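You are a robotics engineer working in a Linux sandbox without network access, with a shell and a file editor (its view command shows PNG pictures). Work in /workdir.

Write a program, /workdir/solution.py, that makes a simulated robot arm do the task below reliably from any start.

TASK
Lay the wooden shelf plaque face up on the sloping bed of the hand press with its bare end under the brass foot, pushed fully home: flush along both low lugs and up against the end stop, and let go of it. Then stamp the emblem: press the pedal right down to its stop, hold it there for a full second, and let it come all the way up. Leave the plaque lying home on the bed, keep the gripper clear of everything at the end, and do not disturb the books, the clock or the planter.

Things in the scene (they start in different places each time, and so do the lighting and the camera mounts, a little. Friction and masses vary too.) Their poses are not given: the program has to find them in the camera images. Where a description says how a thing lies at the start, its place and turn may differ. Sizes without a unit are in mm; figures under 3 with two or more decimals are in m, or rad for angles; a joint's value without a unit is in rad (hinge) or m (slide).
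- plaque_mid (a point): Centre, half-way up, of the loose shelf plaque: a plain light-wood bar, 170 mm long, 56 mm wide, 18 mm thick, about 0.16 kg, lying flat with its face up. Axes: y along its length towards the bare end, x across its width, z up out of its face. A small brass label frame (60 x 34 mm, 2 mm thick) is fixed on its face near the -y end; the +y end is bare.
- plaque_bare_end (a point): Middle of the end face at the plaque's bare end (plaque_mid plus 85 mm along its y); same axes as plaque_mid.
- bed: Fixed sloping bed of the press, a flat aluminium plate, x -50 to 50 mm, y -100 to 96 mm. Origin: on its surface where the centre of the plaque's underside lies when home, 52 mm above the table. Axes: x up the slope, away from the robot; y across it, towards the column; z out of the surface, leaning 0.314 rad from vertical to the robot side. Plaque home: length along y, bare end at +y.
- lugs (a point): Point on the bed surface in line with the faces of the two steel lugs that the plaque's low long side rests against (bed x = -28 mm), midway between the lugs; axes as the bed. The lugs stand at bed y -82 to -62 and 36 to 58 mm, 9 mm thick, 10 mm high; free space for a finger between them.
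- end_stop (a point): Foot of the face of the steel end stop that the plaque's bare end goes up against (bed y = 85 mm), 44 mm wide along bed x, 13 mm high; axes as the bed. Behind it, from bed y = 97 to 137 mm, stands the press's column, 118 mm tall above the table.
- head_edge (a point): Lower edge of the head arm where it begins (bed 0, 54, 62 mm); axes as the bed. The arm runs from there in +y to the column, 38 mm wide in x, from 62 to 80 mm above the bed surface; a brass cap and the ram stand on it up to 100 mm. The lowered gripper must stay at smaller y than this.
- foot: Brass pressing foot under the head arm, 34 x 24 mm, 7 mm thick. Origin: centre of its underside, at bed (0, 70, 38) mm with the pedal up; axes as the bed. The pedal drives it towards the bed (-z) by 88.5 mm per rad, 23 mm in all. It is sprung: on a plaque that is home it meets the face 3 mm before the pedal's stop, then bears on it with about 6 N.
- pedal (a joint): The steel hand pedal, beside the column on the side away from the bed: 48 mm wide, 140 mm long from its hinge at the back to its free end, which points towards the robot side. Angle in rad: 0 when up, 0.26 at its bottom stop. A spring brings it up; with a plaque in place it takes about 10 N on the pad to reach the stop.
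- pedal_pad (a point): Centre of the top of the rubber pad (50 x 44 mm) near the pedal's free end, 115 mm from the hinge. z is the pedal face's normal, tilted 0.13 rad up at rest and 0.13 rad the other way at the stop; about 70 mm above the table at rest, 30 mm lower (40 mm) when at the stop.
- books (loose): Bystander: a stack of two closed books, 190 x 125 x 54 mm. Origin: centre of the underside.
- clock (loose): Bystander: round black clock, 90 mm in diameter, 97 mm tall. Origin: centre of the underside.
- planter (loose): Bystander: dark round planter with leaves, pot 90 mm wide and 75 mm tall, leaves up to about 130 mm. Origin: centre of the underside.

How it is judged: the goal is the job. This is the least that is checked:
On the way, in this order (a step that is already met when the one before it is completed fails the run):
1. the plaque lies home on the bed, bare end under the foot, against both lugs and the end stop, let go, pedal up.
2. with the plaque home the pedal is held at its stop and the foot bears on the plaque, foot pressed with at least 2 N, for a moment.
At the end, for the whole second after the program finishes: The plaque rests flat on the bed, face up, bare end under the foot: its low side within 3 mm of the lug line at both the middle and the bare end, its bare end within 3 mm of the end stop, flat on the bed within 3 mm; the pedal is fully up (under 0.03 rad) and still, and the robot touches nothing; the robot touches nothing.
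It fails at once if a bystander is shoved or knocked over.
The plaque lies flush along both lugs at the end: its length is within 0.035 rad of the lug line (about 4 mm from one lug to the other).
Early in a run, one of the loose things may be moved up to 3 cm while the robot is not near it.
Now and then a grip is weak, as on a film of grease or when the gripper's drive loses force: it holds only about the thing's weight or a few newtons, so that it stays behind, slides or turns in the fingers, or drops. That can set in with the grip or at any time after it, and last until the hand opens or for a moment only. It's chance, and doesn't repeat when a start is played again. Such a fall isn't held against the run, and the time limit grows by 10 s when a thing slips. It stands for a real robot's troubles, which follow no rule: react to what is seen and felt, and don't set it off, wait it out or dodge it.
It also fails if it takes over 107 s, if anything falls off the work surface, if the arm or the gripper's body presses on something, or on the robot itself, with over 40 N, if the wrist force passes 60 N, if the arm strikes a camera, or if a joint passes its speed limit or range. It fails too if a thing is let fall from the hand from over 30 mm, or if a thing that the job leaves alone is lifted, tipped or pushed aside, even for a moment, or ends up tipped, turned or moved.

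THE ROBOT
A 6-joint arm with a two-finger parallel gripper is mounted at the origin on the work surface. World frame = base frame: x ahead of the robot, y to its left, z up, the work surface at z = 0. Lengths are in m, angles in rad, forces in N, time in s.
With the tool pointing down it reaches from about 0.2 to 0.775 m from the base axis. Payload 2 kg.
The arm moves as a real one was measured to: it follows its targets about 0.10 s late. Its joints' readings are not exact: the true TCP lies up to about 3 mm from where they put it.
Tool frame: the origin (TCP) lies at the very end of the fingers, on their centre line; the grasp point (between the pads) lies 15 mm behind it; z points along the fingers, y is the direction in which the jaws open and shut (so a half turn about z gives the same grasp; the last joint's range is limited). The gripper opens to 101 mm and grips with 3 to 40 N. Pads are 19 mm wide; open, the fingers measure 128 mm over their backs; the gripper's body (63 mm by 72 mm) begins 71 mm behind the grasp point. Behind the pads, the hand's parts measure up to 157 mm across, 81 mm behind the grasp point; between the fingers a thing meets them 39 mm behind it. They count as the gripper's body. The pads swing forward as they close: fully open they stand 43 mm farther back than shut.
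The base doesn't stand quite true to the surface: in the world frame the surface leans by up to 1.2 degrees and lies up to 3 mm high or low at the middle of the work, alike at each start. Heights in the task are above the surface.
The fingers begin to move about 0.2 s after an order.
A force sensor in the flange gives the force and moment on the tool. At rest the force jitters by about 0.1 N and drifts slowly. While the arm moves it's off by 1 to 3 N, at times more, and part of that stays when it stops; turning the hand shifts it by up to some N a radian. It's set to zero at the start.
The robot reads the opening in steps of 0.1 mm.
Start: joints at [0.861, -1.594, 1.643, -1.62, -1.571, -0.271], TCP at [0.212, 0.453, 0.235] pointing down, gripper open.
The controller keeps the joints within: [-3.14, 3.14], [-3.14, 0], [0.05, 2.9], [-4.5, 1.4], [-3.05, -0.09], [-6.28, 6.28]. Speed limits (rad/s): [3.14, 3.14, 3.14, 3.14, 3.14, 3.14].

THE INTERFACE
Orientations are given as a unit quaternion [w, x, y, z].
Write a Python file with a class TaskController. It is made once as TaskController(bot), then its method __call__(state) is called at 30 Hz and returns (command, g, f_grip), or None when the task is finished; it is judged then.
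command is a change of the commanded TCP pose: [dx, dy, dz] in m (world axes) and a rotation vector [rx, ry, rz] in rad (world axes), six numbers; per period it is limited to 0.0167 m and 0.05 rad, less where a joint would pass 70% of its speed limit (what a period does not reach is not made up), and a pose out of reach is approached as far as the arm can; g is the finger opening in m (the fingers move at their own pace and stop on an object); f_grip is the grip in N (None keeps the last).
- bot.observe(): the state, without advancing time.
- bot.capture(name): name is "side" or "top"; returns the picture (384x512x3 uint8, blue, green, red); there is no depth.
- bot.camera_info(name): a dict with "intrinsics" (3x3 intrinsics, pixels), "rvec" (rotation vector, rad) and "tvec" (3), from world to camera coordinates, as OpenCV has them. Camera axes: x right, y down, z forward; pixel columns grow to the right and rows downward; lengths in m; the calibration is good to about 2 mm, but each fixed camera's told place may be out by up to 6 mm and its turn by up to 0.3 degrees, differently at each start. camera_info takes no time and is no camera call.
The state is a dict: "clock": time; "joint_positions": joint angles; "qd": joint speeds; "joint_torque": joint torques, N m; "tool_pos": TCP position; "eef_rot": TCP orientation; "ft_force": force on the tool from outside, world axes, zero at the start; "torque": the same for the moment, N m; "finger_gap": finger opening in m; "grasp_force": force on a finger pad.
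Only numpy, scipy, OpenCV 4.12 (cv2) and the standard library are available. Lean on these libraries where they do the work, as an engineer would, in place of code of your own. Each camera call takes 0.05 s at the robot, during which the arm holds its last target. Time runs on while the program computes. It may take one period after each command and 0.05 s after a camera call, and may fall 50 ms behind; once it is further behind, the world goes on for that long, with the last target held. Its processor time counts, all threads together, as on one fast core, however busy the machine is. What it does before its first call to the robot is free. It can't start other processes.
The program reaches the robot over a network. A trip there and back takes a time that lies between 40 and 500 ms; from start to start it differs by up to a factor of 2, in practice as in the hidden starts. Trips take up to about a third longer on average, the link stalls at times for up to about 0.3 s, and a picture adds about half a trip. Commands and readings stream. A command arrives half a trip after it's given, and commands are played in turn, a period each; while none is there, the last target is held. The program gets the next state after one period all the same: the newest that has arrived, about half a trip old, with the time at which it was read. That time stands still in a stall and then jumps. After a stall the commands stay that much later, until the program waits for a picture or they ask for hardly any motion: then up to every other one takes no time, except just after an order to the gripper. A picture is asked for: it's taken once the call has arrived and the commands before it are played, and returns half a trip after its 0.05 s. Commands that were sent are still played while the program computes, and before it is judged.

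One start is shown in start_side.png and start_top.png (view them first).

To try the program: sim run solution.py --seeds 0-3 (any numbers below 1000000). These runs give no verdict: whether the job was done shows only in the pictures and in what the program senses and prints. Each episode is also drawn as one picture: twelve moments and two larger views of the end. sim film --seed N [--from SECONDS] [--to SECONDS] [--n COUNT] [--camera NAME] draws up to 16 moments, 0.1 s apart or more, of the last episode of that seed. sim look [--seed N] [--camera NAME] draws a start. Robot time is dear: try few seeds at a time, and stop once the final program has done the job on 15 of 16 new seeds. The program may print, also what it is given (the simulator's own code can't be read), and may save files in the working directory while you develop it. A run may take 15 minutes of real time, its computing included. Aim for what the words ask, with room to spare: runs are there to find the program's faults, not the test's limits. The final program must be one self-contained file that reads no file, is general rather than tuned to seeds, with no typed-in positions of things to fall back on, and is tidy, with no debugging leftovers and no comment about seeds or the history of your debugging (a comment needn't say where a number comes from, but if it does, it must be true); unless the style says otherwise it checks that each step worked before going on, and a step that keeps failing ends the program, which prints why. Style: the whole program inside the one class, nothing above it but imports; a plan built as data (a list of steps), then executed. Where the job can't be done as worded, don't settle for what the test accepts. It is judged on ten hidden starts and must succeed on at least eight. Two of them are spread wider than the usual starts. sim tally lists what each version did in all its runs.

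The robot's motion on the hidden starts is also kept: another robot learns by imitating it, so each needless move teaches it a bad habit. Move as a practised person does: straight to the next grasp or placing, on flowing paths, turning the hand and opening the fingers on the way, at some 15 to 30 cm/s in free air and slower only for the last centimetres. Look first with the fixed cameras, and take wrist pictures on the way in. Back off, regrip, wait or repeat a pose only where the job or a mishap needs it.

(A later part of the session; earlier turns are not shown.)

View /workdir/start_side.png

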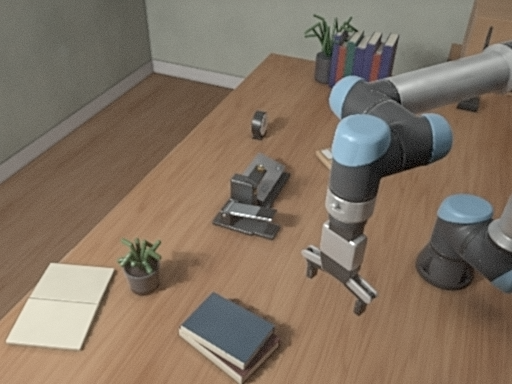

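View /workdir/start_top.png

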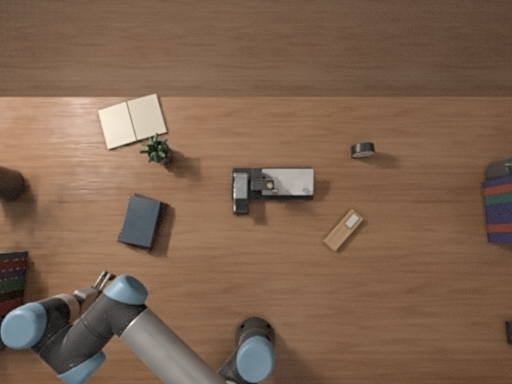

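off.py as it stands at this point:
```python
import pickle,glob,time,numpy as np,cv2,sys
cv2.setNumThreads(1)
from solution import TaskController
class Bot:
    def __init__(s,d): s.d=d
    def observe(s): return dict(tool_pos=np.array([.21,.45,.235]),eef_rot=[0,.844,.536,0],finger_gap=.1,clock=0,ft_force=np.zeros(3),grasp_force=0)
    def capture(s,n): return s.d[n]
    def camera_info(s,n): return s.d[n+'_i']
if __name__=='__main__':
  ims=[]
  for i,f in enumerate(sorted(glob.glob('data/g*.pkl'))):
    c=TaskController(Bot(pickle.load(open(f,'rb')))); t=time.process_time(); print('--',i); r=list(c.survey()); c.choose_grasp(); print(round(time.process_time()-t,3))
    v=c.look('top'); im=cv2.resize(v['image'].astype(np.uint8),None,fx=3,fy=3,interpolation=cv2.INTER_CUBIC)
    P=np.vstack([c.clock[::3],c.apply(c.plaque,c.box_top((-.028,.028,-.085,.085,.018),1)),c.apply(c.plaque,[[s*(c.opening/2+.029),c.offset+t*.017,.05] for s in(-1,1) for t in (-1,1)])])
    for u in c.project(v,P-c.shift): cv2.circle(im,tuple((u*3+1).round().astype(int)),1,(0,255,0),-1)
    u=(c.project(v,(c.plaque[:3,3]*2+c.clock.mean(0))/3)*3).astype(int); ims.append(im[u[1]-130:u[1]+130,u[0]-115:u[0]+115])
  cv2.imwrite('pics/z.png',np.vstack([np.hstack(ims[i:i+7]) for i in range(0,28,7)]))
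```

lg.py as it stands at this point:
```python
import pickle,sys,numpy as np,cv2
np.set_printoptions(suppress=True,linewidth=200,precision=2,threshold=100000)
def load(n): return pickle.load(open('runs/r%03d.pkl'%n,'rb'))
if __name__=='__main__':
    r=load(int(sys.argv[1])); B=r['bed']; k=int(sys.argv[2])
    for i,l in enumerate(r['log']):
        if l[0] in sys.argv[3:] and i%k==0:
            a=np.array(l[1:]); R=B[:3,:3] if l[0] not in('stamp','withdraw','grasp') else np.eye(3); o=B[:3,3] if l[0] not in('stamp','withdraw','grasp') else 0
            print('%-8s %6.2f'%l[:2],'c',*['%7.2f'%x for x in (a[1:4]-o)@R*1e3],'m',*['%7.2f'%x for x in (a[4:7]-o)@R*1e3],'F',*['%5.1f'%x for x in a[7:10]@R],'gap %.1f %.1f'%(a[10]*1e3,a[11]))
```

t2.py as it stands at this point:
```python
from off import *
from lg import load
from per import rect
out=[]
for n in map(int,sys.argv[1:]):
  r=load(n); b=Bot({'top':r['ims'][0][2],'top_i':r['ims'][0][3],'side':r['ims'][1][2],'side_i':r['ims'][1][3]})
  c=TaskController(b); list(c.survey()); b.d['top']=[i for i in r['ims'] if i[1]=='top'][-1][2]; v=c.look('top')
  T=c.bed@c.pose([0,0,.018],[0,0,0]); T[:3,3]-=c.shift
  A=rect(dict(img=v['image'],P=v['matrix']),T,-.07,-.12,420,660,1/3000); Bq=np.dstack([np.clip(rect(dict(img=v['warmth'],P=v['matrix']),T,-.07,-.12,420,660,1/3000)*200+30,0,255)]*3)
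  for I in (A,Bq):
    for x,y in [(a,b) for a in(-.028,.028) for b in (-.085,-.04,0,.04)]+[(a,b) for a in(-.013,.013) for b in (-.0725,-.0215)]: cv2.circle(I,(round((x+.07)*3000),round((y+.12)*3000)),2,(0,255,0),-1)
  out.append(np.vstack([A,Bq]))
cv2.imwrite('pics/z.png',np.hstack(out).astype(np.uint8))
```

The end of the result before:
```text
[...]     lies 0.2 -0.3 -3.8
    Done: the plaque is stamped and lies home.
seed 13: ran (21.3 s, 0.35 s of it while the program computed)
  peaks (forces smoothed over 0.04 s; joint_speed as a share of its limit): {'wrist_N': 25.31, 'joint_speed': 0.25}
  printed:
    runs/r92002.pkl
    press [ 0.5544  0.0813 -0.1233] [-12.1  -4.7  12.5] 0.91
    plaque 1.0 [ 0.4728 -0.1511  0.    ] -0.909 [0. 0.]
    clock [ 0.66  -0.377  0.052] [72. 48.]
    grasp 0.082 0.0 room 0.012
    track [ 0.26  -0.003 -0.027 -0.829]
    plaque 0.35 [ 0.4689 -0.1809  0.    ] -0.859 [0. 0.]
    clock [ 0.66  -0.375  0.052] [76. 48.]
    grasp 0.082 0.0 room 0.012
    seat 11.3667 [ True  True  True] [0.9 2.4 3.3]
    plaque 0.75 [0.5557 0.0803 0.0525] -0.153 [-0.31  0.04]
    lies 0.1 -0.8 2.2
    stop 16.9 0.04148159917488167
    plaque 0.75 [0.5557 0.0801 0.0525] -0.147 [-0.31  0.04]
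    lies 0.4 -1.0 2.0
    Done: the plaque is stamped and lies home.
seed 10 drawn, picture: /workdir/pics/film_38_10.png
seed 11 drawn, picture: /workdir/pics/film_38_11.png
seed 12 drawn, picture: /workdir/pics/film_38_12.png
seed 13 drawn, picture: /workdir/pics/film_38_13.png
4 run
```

```bash
cd /workdir; cat > t3.py <<'E'
from off import *
from lg import load
out=[]
for n in map(int,sys.argv[1:]):
  r=load(n); b=Bot({'top':r['ims'][0][2],'top_i':r['ims'][0][3],'side':r['ims'][1][2],'side_i':r['ims'][1][3]})
  c=TaskController(b); list(c.survey()); b.d['top']=r['ims'][2][2]; v=c.look('top'); P0=c.plaque.copy(); print(c.track_plaque(v))
  o=P0[:3,3]-c.shift+[-.15,-.15,.018]
  A=c.flatten(v,v['image'],o,.00075,(400,400)); E=np.dstack([np.clip(128+250*c.flatten(v,np.minimum(v["pale"], 0.9) - 0.45 * v["wood"],o,.00075,(400,400)),0,255)]*3)
  for I in (A,E):
    for T,col in((P0,(255,0,0)),(c.plaque,(0,255,0))):
      for p in c.apply(T,c.box_top((-.028,.028,-.085,.085,.018),1)): cv2.circle(I,tuple(((p-c.shift-o)[:2]/.00075).astype(int)),3,col,-1)
  out.append(np.vstack([A,E]))
out+=[out[0]*0]*(-len(out)%4)
cv2.imwrite('pics/z3.png',np.vstack([np.hstack(out[i:i+4]) for i in range(0,len(out),4)]).astype(np.uint8))
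E
python3 t3.py 58745 78453 66346 92002 >/dev/null; python3 t2.py 58745 78453 66346 92002 > /dev/null; python3 lg.py 78453 5 grasp carry seat | awk '$2<50' | cut -c1-120
```

View /workdir/pics/z3.png

View /workdir/pics/z.png

```text
grasp      4.96 c  434.59 -340.82   80.18 m  436.65 -339.21   80.25 F  -0.1   0.4   0.2 gap 82.0 0.0
grasp      5.12 c  420.07 -352.24   76.70 m  436.68 -339.21   80.27 F  -0.2   0.7   0.6 gap 82.0 0.0
grasp      5.28 c  399.85 -368.14   53.73 m  435.61 -340.08   80.24 F   0.5   0.5   0.3 gap 82.0 0.0
grasp      5.46 c  393.41 -373.20   23.70 m  424.21 -349.20   77.95 F   0.4   0.1   0.2 gap 82.0 0.0
grasp      5.62 c  392.84 -373.65    3.93 m  405.32 -364.48   61.76 F  -1.0   0.1   1.3 gap 82.0 0.0
grasp      5.79 c  392.84 -373.65   -4.20 m  394.41 -372.53   30.22 F  -1.1  -1.0  -0.3 gap 82.0 0.0
grasp      5.96 c  392.84 -373.65   -4.70 m  392.82 -373.55    7.88 F  -0.2  -0.4  -0.2 gap 82.0 0.0
grasp      6.12 c  392.84 -373.65   -4.70 m  392.78 -373.60   -2.89 F  -0.5  -0.4   0.2 gap 82.0 0.0
grasp      6.28 c  392.84 -373.65   -4.70 m  392.80 -373.65   -4.72 F  -0.4  -0.1   0.7 gap 82.0 0.0
grasp      6.46 c  392.84 -373.65   -4.70 m  392.86 -373.68   -4.72 F  -0.3  -0.2   0.4 gap 68.5 0.0
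carry      6.62 c  -62.22 -322.39  -35.90 m  -63.00 -322.56  -38.93 F   1.0   0.3   4.0 gap 55.7 14.5
carry      6.79 c  -55.99 -322.39  -16.70 m  -62.99 -322.56  -38.91 F   0.8   0.0   3.8 gap 55.7 14.5
carry      6.96 c  -43.90 -322.27   20.47 m  -62.85 -322.28  -37.25 F  -0.0   0.1  -2.1 gap 55.5 16.0
carry      7.12 c  -29.09 -303.98   55.50 m  -58.12 -322.19  -22.27 F  -1.9   0.2  -2.6 gap 55.4 16.4
carry      7.29 c  -20.16 -259.00   57.01 m  -47.19 -322.22   10.73 F  -0.6  -1.2  -2.7 gap 55.4 16.5
carry      7.46 c  -12.36 -213.05   54.48 m  -32.10 -310.76   48.60 F  -0.5  -2.7  -0.3 gap 55.4 16.5
carry      7.62 c   -4.56 -167.11   51.95 m  -21.77 -269.78   57.17 F  -1.9  -0.7  -0.8 gap 55.4 16.5
carry      7.78 c    3.11 -121.21   48.74 m  -14.49 -226.08   55.03 F   0.4  -0.3  -1.1 gap 55.4 16.5
carry      7.96 c    8.93  -77.90   37.67 m   -6.33 -177.87   52.33 F  -2.4   0.8  -1.7 gap 55.4 16.5
carry      8.12 c   10.13  -49.54   16.31 m    1.46 -131.99   49.40 F  -1.3  -0.4  -2.2 gap 55.5 12.6
carry      8.29 c   10.00  -28.59    4.82 m    7.76  -87.83   40.51 F  -0.5  -0.3  -1.5 gap 55.5 12.6
carry      8.46 c   10.00  -16.25    2.24 m   10.48  -57.74   21.84 F  -1.8 -20.5   3.1 gap 55.7 11.5
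seat       8.62 c   10.00  -14.00    1.80 m   10.21  -35.87    7.01 F  -1.2 -19.4   0.6 gap 55.7 10.4
seat       8.79 c   10.00  -14.00    1.80 m   10.23  -21.12    2.97 F  -0.7 -18.4   0.5 gap 55.7 9.9
seat       8.96 c    8.67  -12.67    1.05 m   10.23  -16.65    2.02 F  -1.1 -18.7   0.0 gap 55.7 9.8
seat       9.12 c    7.33  -11.49    0.30 m   10.23  -16.51    1.97 F  -1.1 -19.1   0.3 gap 55.7 9.8
seat       9.29 c    6.00  -10.72   -0.45 m    9.74  -15.72    1.63 F   2.9 -20.7   0.0 gap 55.7 9.9
seat       9.46 c    9.67   -9.35   -1.18 m    8.59  -14.35    1.00 F   2.9 -18.7   4.0 gap 55.7 10.2
seat       9.62 c    9.67   -8.79    1.03 m    8.23  -13.79    0.75 F   1.9 -18.2  10.3 gap 55.7 10.5
seat       9.78 c    9.67   -7.13    1.03 m    9.63  -11.51   -0.62 F  -7.0 -12.4  13.2 gap 55.7 9.4
seat       9.95 c    9.67   -5.97    1.03 m    9.51  -10.97    0.79 F  -3.7 -16.0  -0.2 gap 55.7 8.3
seat      10.12 c    9.67   -4.81    1.03 m    9.52   -9.81    1.00 F  -2.8 -16.3  -0.0 gap 55.7 8.4
seat      10.29 c    9.67   -3.34    1.03 m    9.51   -8.34    0.99 F  -2.3 -17.1  -0.0 gap 55.7 8.3
seat      10.46 c    9.67   -2.30    1.03 m    9.50   -7.30    0.98 F  -2.7 -16.2  -0.5 gap 55.7 8.3
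seat      10.62 c    9.67   -0.85    1.03 m    9.51   -5.85    0.98 F  -2.7 -16.1  -0.7 gap 55.7 8.3
seat      10.78 c    9.67    0.14    1.03 m    9.50   -4.86    0.98 F  -3.0 -16.6  -1.0 gap 55.7 8.3
seat      10.95 c    9.67    1.59    1.03 m    9.51   -3.41    0.97 F  -3.0 -17.9  -0.3 gap 55.7 8.2
seat      11.12 c    9.67    2.74    1.03 m    9.48   -2.26    0.95 F  -3.0 -17.2  -0.9 gap 55.7 8.2
seat      11.28 c    9.67    4.00    1.03 m    9.52   -1.00    0.97 F  -2.2 -16.4  -0.8 gap 55.7 8.2
seat      11.46 c    9.67    5.29    1.03 m    9.49    0.29    0.96 F  -2.6 -16.3  -0.9 gap 55.7 8.1
seat      11.62 c    9.67    6.58    1.03 m    9.51    1.58    0.97 F  -2.6 -15.6  -1.0 gap 55.7 8.1
seat      11.79 c    9.67    7.89    1.03 m    9.47    2.89    0.94 F  -2.5 -17.0  -0.5 gap 55.7 8.1
seat      11.96 c    9.67    9.15    1.03 m    9.49    4.15    0.93 F  -2.8 -16.1  -0.3 gap 55.7 8.1
seat      12.12 c    9.67   10.43    1.03 m    9.48    5.43    0.93 F  -2.5 -17.3  -0.3 gap 55.7 8.0
seat      12.29 c    9.67   11.72    1.03 m    9.48    6.73    0.94 F  -2.8 -16.1  -0.6 gap 55.7 8.0
seat      12.46 c    9.67   13.02    1.03 m    9.48    8.02    0.93 F  -2.8 -17.0  -0.5 gap 55.7 8.0
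seat      12.62 c    9.67   14.29    1.03 m    9.46    9.29    0.92 F  -2.9 -15.5  -0.7 gap 55.7 7.9
seat      12.78 c    9.67   15.54    1.03 m    9.48   10.54    0.93 F  -2.8 -15.3  -1.0 gap 55.7 7.9
seat      12.96 c    9.67   16.88    1.03 m    9.47   11.88    0.91 F  -3.1 -15.5  -0.9 gap 55.7 7.9
seat      13.12 c    9.67   18.00    1.03 m    9.49   13.13    0.93 F  -3.2 -16.6  -0.2 gap 55.7 7.9
seat      13.29 c    9.67   18.00    1.03 m    9.49   14.47    0.92 F  -3.3 -15.6   0.0 gap 55.7 7.9
seat      13.46 c    9.67   18.00    1.03 m    9.50   15.66    0.94 F  -3.1 -14.6  -0.4 gap 55.7 7.9
seat      13.62 c    9.67   18.00    1.03 m    9.50   15.80    0.94 F  -3.3 -16.8  -0.1 gap 55.7 7.9
seat      13.78 c    9.67   18.00    1.03 m    9.48   15.82    0.93 F  -3.4 -16.4  -0.2 gap 55.7 7.9
seat      13.96 c    9.67   18.00    1.03 m    9.49   15.82    0.93 F  -3.1 -16.3  -0.3 gap 55.7 7.9
seat      14.12 c    9.67   18.00    1.03 m    9.51   15.82    0.95 F  -3.3 -16.4  -0.4 gap 55.7 7.9
seat      14.29 c    9.67   18.00    1.03 m    9.47   15.83    0.91 F  -3.0 -16.3  -0.1 gap 55.7 7.9
seat      14.46 c    9.67   18.00    1.03 m    9.48   15.83    0.93 F  -2.8 -16.4  -0.2 gap 55.7 7.9
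seat      14.62 c    9.67   18.00    1.03 m    9.49   15.84    0.93 F  -3.2 -16.4  -0.2 gap 55.7 7.9
seat      14.78 c    9.67   18.00    1.03 m    9.50   15.83    0.94 F  -3.1 -16.3  -0.3 gap 55.7 7.9
seat      14.95 c    9.67   18.00    1.03 m    9.49   15.85    0.93 F  -3.2 -16.3  -0.1 gap 55.7 7.9
seat      15.12 c    9.67   18.00    1.03 m    9.48   15.84    0.93 F  -3.3 -16.3  -0.2 gap 55.7 7.9
seat      15.29 c    9.67   18.00    1.03 m    9.52   15.84    0.95 F  -3.1 -16.4  -0.2 gap 55.7 7.9
seat      15.46 c    9.67   18.00    1.03 m    9.49   15.82    0.94 F  -3.3 -16.3  -0.1 gap 55.7 7.9
seat      15.62 c    9.67   18.00    1.03 m    9.52   15.82    0.95 F  -3.3 -16.3  -0.1 gap 55.7 7.9
seat      15.79 c    9.67   18.00    1.03 m    9.48   15.86    0.92 F  -3.1 -16.4   0.1 gap 55.7 7.9
seat      15.96 c    9.67   18.00    1.03 m    9.49   15.84    0.94 F  -3.1 -16.4   0.1 gap 55.7 7.9
seat      16.12 c    9.67   18.00    1.03 m    9.49   15.85    0.93 F  -3.1 -16.3  -0.0 gap 55.7 7.9
seat      16.29 c    9.67   18.00    1.03 m    9.51   15.83    0.94 F  -3.1 -16.2  -0.1 gap 55.7 7.9
seat      16.45 c    9.67   18.00    1.03 m    9.50   15.84    0.95 F  -3.0 -16.4  -0.3 gap 55.7 7.9
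seat      16.62 c    9.67   18.00    1.03 m    9.50   15.86    0.94 F  -3.1 -16.3  -0.3 gap 55.7 7.9
seat      16.79 c    9.67   18.00    1.03 m    9.48   15.83    0.93 F  -3.1 -16.3  -0.1 gap 55.7 7.9
seat      16.96 c    9.67   18.00    1.03 m    9.49   15.84    0.94 F  -3.0 -16.3  -0.3 gap 55.7 7.9
seat      17.12 c    9.67   18.00    1.03 m    9.50   15.85    0.94 F  -3.1 -16.5  -0.2 gap 55.7 7.9
seat      17.28 c    9.67   18.00    1.03 m    9.48   15.83    0.92 F  -3.2 -16.4  -0.1 gap 55.7 7.9
seat      17.46 c    9.67   18.00    1.03 m    9.50   15.84    0.94 F  -3.2 -16.5  -0.4 gap 55.7 7.9
seat      17.62 c    9.67   18.00    1.03 m    9.50   15.84    0.93 F  -3.1 -16.3  -0.2 gap 55.7 7.9
seat      17.79 c    9.67   18.00    1.03 m    9.51   15.83    0.94 F  -2.9 -16.4  -0.1 gap 55.7 7.9
seat      17.96 c    9.67   18.00    1.03 m    9.50   15.84    0.93 F  -3.1 -16.2  -0.4 gap 55.7 7.9
seat      18.12 c    9.67   18.00    1.03 m    9.50   15.82    0.94 F  -3.3 -16.2  -0.3 gap 55.7 7.9
seat      18.29 c    9.67   18.00    1.03 m    9.51   15.84    0.94 F  -3.1 -16.4  -0.1 gap 55.7 7.9
seat      18.46 c    9.67   18.00    1.03 m    9.50   15.83    0.93 F  -3.0 -16.2  -0.3 gap 55.7 7.9
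seat      18.61 c    9.67   18.00    1.03 m    9.48   15.85    0.92 F  -3.1 -16.4  -0.2 gap 55.7 7.9
grasp     28.69 c  356.58  -70.10  180.00 m  351.24  -70.50  179.97 F  -0.7   0.5   0.3 gap -0.0 0.0
grasp     28.85 c  380.01  -68.53  180.00 m  351.26  -70.49  179.99 F  -0.8   0.4   0.2 gap -0.0 0.0
grasp     29.02 c  421.39  -65.89  178.66 m  354.76  -70.30  180.05 F  -0.9   0.2  -0.0 gap -0.0 0.0
grasp     29.19 c  464.13  -64.61  162.24 m  375.35  -69.06  180.12 F  -1.1  -0.1   0.4 gap 18.7 0.0
grasp     29.36 c  491.74  -66.20  126.42 m  413.57  -66.81  179.22 F  -0.4   0.6   0.1 gap 40.0 0.0
grasp     29.52 c  504.25  -68.78   90.72 m  456.92  -65.19  166.15 F  -0.4  -0.1   2.0 gap 61.0 0.0
grasp     29.69 c  512.16  -70.66   65.69 m  487.40  -66.01  133.41 F  -1.0   0.2  -0.2 gap 81.4 0.0
grasp     29.86 c  516.56  -71.70   51.77 m  502.18  -68.38   96.81 F  -0.0   0.5   1.0 gap 82.0 0.0
grasp     30.02 c  517.65  -71.95   48.32 m  510.72  -70.35   69.75 F  -1.8   0.1  -0.1 gap 82.0 0.0
grasp     30.19 c  517.65  -71.95   48.32 m  515.78  -71.52   53.88 F  -1.4   0.5  -0.6 gap 82.0 0.0
grasp     30.36 c  517.65  -71.95   48.32 m  517.44  -71.94   48.58 F  -1.7  -0.1   0.5 gap 82.0 0.0
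grasp     30.52 c  517.65  -71.95   48.32 m  517.63  -71.98   48.28 F  -0.7   0.1   0.5 gap 79.9 0.0
grasp     30.68 c  517.65  -71.95   48.32 m  517.65  -71.98   48.30 F  -1.0   0.2   0.6 gap 60.0 0.0
carry     30.86 c    2.57   -0.07    1.14 m    2.72   -0.10   -4.52 F  -3.2   0.2   7.7 gap 55.9 13.2
carry     31.02 c    4.23   -4.52    8.10 m    2.72   -0.08   -4.52 F  -2.1   0.4   5.5 gap 56.1 11.6
carry     31.18 c    7.77  -13.76    8.03 m    2.15   -0.07   -1.35 F  -2.2  -0.1  -1.6 gap 56.1 11.1
carry     31.36 c    9.98  -14.82    2.74 m    3.66   -2.95    6.88 F  -1.6   0.5  -0.7 gap 55.3 7.9
grasp     34.35 c  357.22  -79.25  180.00 m  354.29  -79.66  180.00 F  -1.2  -0.1   0.5 gap 80.0 0.0
grasp     34.52 c  376.65  -76.79  180.00 m  354.28  -79.64  179.96 F  -1.0  -0.2   0.2 gap 80.0 0.0
grasp     34.67 c  414.87  -72.02  179.36 m  355.80  -79.50  180.03 F  -2.2  -0.0  -0.2 gap 80.0 0.0
grasp     34.85 c  458.50  -68.04  165.93 m  372.55  -77.58  180.22 F  -1.6   0.3   0.7 gap 82.0 0.0
grasp     35.01 c  488.70  -68.12  131.93 m  405.13  -73.65  180.05 F  -0.8   0.0   0.6 gap 82.0 0.0
grasp     35.18 c  502.48  -70.61   95.07 m  450.81  -69.12  169.55 F  -1.5   1.7   0.1 gap 82.0 0.0
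grasp     35.34 c  510.87  -72.59   68.51 m  482.72  -68.16  140.70 F  -0.9  -0.6  -0.7 gap 82.0 0.0
grasp     35.52 c  515.76  -73.75   53.05 m  500.30  -70.21  101.41 F  -0.5   0.4  -0.8 gap 82.0 0.0
grasp     35.68 c  517.24  -74.10   48.35 m  509.10  -72.23   73.77 F  -0.4   0.3   0.5 gap 82.0 0.0
grasp     35.85 c  517.24  -74.10   48.35 m  514.70  -73.55   56.05 F  -1.1  -0.3   0.5 gap 82.0 0.0
grasp     36.02 c  517.24  -74.10   48.35 m  516.88  -74.05   48.91 F  -1.1  -0.5   0.1 gap 82.0 0.0
grasp     36.18 c  517.24  -74.10   48.35 m  517.22  -74.12   48.33 F  -1.2  -0.4   0.1 gap 80.8 0.0
grasp     36.35 c  517.24  -74.10   48.35 m  517.24  -74.12   48.35 F  -1.1  -0.3  -0.1 gap 60.0 0.0
carry     36.52 c    2.67   -2.26    1.13 m    2.79   -2.27   -4.53 F  -2.8  -0.0   7.2 gap 56.1 13.2
carry     36.68 c    4.48   -6.64    8.09 m    2.79   -2.27   -4.52 F  -1.9  -0.4   4.4 gap 56.1 11.5
carry     36.85 c    8.41  -15.32    7.40 m    2.25   -2.25   -0.96 F  -1.7  -1.2  -2.3 gap 56.1 11.1
carry     37.02 c   10.00  -14.34    2.18 m    3.72   -5.11    6.79 F  -2.4  -0.1  -1.6 gap 56.1 11.1
seat      37.18 c   10.00  -14.00    1.80 m    7.33  -13.38    7.58 F  -1.2  -0.2  -1.2 gap 56.1 11.1
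seat      37.34 c    9.20  -13.00    1.53 m    9.53  -14.97    3.18 F  -1.9   0.1  -1.5 gap 56.1 11.1
seat      37.52 c    7.87  -11.33    0.78 m    9.67  -14.01    1.64 F  -1.8  -0.1  -1.5 gap 56.1 11.1
seat      37.68 c    6.53   -9.67    0.03 m    9.20  -13.34    1.46 F  -1.6   0.3  -1.7 gap 56.1 11.1
seat      37.85 c    5.20   -8.00   -0.72 m    7.90  -11.73    0.76 F  -1.6  -0.3  -1.1 gap 56.1 11.1
seat      38.01 c    3.87   -6.33   -1.47 m    6.63  -10.12    0.05 F  -2.0  -0.1  -1.2 gap 56.1 11.1
seat      38.18 c    2.53   -4.67   -2.22 m    5.24   -8.38   -0.73 F  -1.9  -0.3  -1.9 gap 56.1 11.1
seat      38.34 c    1.20   -3.00   -2.97 m    4.00   -6.81   -1.42 F  -0.8  -0.1  -1.6 gap 56.1 10.9
seat      38.52 c    3.72   -1.33   -3.72 m    3.36   -5.25   -1.88 F   3.1  -0.9  -1.3 gap 56.1 9.5
seat      38.67 c    3.72    0.33   -4.47 m    2.05   -3.62   -2.60 F   3.3  -1.5  -1.5 gap 55.8 8.0
seat      38.84 c    3.72    2.00   -5.22 m    2.99   -1.83   -3.61 F  -1.3  -0.3  -1.2 gap 55.8 8.4
seat      39.02 c    3.72    3.67   -4.22 m    3.57   -0.75   -4.32 F  -4.2  -7.1   7.2 gap 55.8 8.9
grasp     44.24 c  355.27  -73.20  180.00 m  362.53  -54.38  180.03 F  -0.4  -0.8   0.6 gap -0.0 0.0
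grasp     44.88 c  367.11  -72.04  180.00 m  354.82  -73.28  179.97 F   0.2  -0.0   0.2 gap -0.0 0.0
grasp     45.05 c  398.18  -69.01  179.86 m  355.08  -73.23  179.94 F  -0.1   0.2   0.1 gap -0.0 0.0
grasp     45.22 c  442.07  -65.62  171.24 m  363.66  -72.50  180.08 F  -1.0  -0.3   0.6 gap 5.0 0.0
grasp     45.39 c  476.67  -65.37  141.51 m  390.35  -70.09  180.06 F  -1.3   0.2   1.7 gap 27.2 0.0
grasp     45.56 c  493.60  -67.80  102.86 m  432.15  -66.77  174.31 F   0.7  -0.1   2.0 gap 48.3 0.0
grasp     45.73 c  503.02  -70.03   73.08 m  469.66  -65.58  149.37 F  -1.4  -0.3   1.0 gap 69.6 0.0
grasp     45.89 c  508.92  -71.42   54.41 m  490.34  -67.30  111.56 F  -1.0   0.6   0.2 gap 82.0 0.0
grasp     46.06 c  511.32  -71.99   46.80 m  500.93  -69.57   79.38 F  -1.4   0.6   0.4 gap 82.0 0.0
grasp     46.23 c  511.46  -72.02   46.37 m  507.57  -71.12   58.09 F  -1.1  -0.3   0.6 gap 82.0 0.0
grasp     46.38 c  511.46  -72.02   46.37 m  510.66  -71.85   48.15 F  -0.6  -0.2  -0.2 gap 82.0 0.0
grasp     46.55 c  511.46  -72.02   46.37 m  511.39  -72.03   46.35 F  -0.8   0.0   0.4 gap 82.0 0.0
grasp     46.73 c  511.46  -72.02   46.37 m  511.45  -72.06   46.34 F  -0.3  -0.1   0.2 gap 68.5 0.0
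carry     46.89 c   -3.75   -1.55   -3.71 m    0.45   -1.64   -2.57 F  16.8   2.3  13.6 gap 56.6 12.2
carry     47.06 c   -3.41   -2.01    4.98 m    0.42   -1.62   -2.59 F  17.2   2.4  13.2 gap 56.6 12.2
carry     47.23 c    1.47   -8.56    8.30 m    0.17   -1.67   -2.25 F  22.0   2.2   1.9 gap 56.9 11.3
carry     47.39 c    7.59  -15.93    7.39 m   -0.36   -1.83    4.27 F  15.4   3.0   1.0 gap 56.9 9.0
carry     47.56 c    9.99  -14.37    2.21 m    1.89   -6.68    8.81 F   2.3   2.6   4.5 gap 52.5 6.2
seat      47.73 c   10.00  -14.00    1.80 m    6.64  -14.24    8.19 F  -4.8   1.8  21.5 gap 52.5 14.0
seat      47.89 c    9.73  -13.67    5.53 m   12.85  -15.22    5.43 F   3.1   0.6  42.1 gap 59.9 20.8
```

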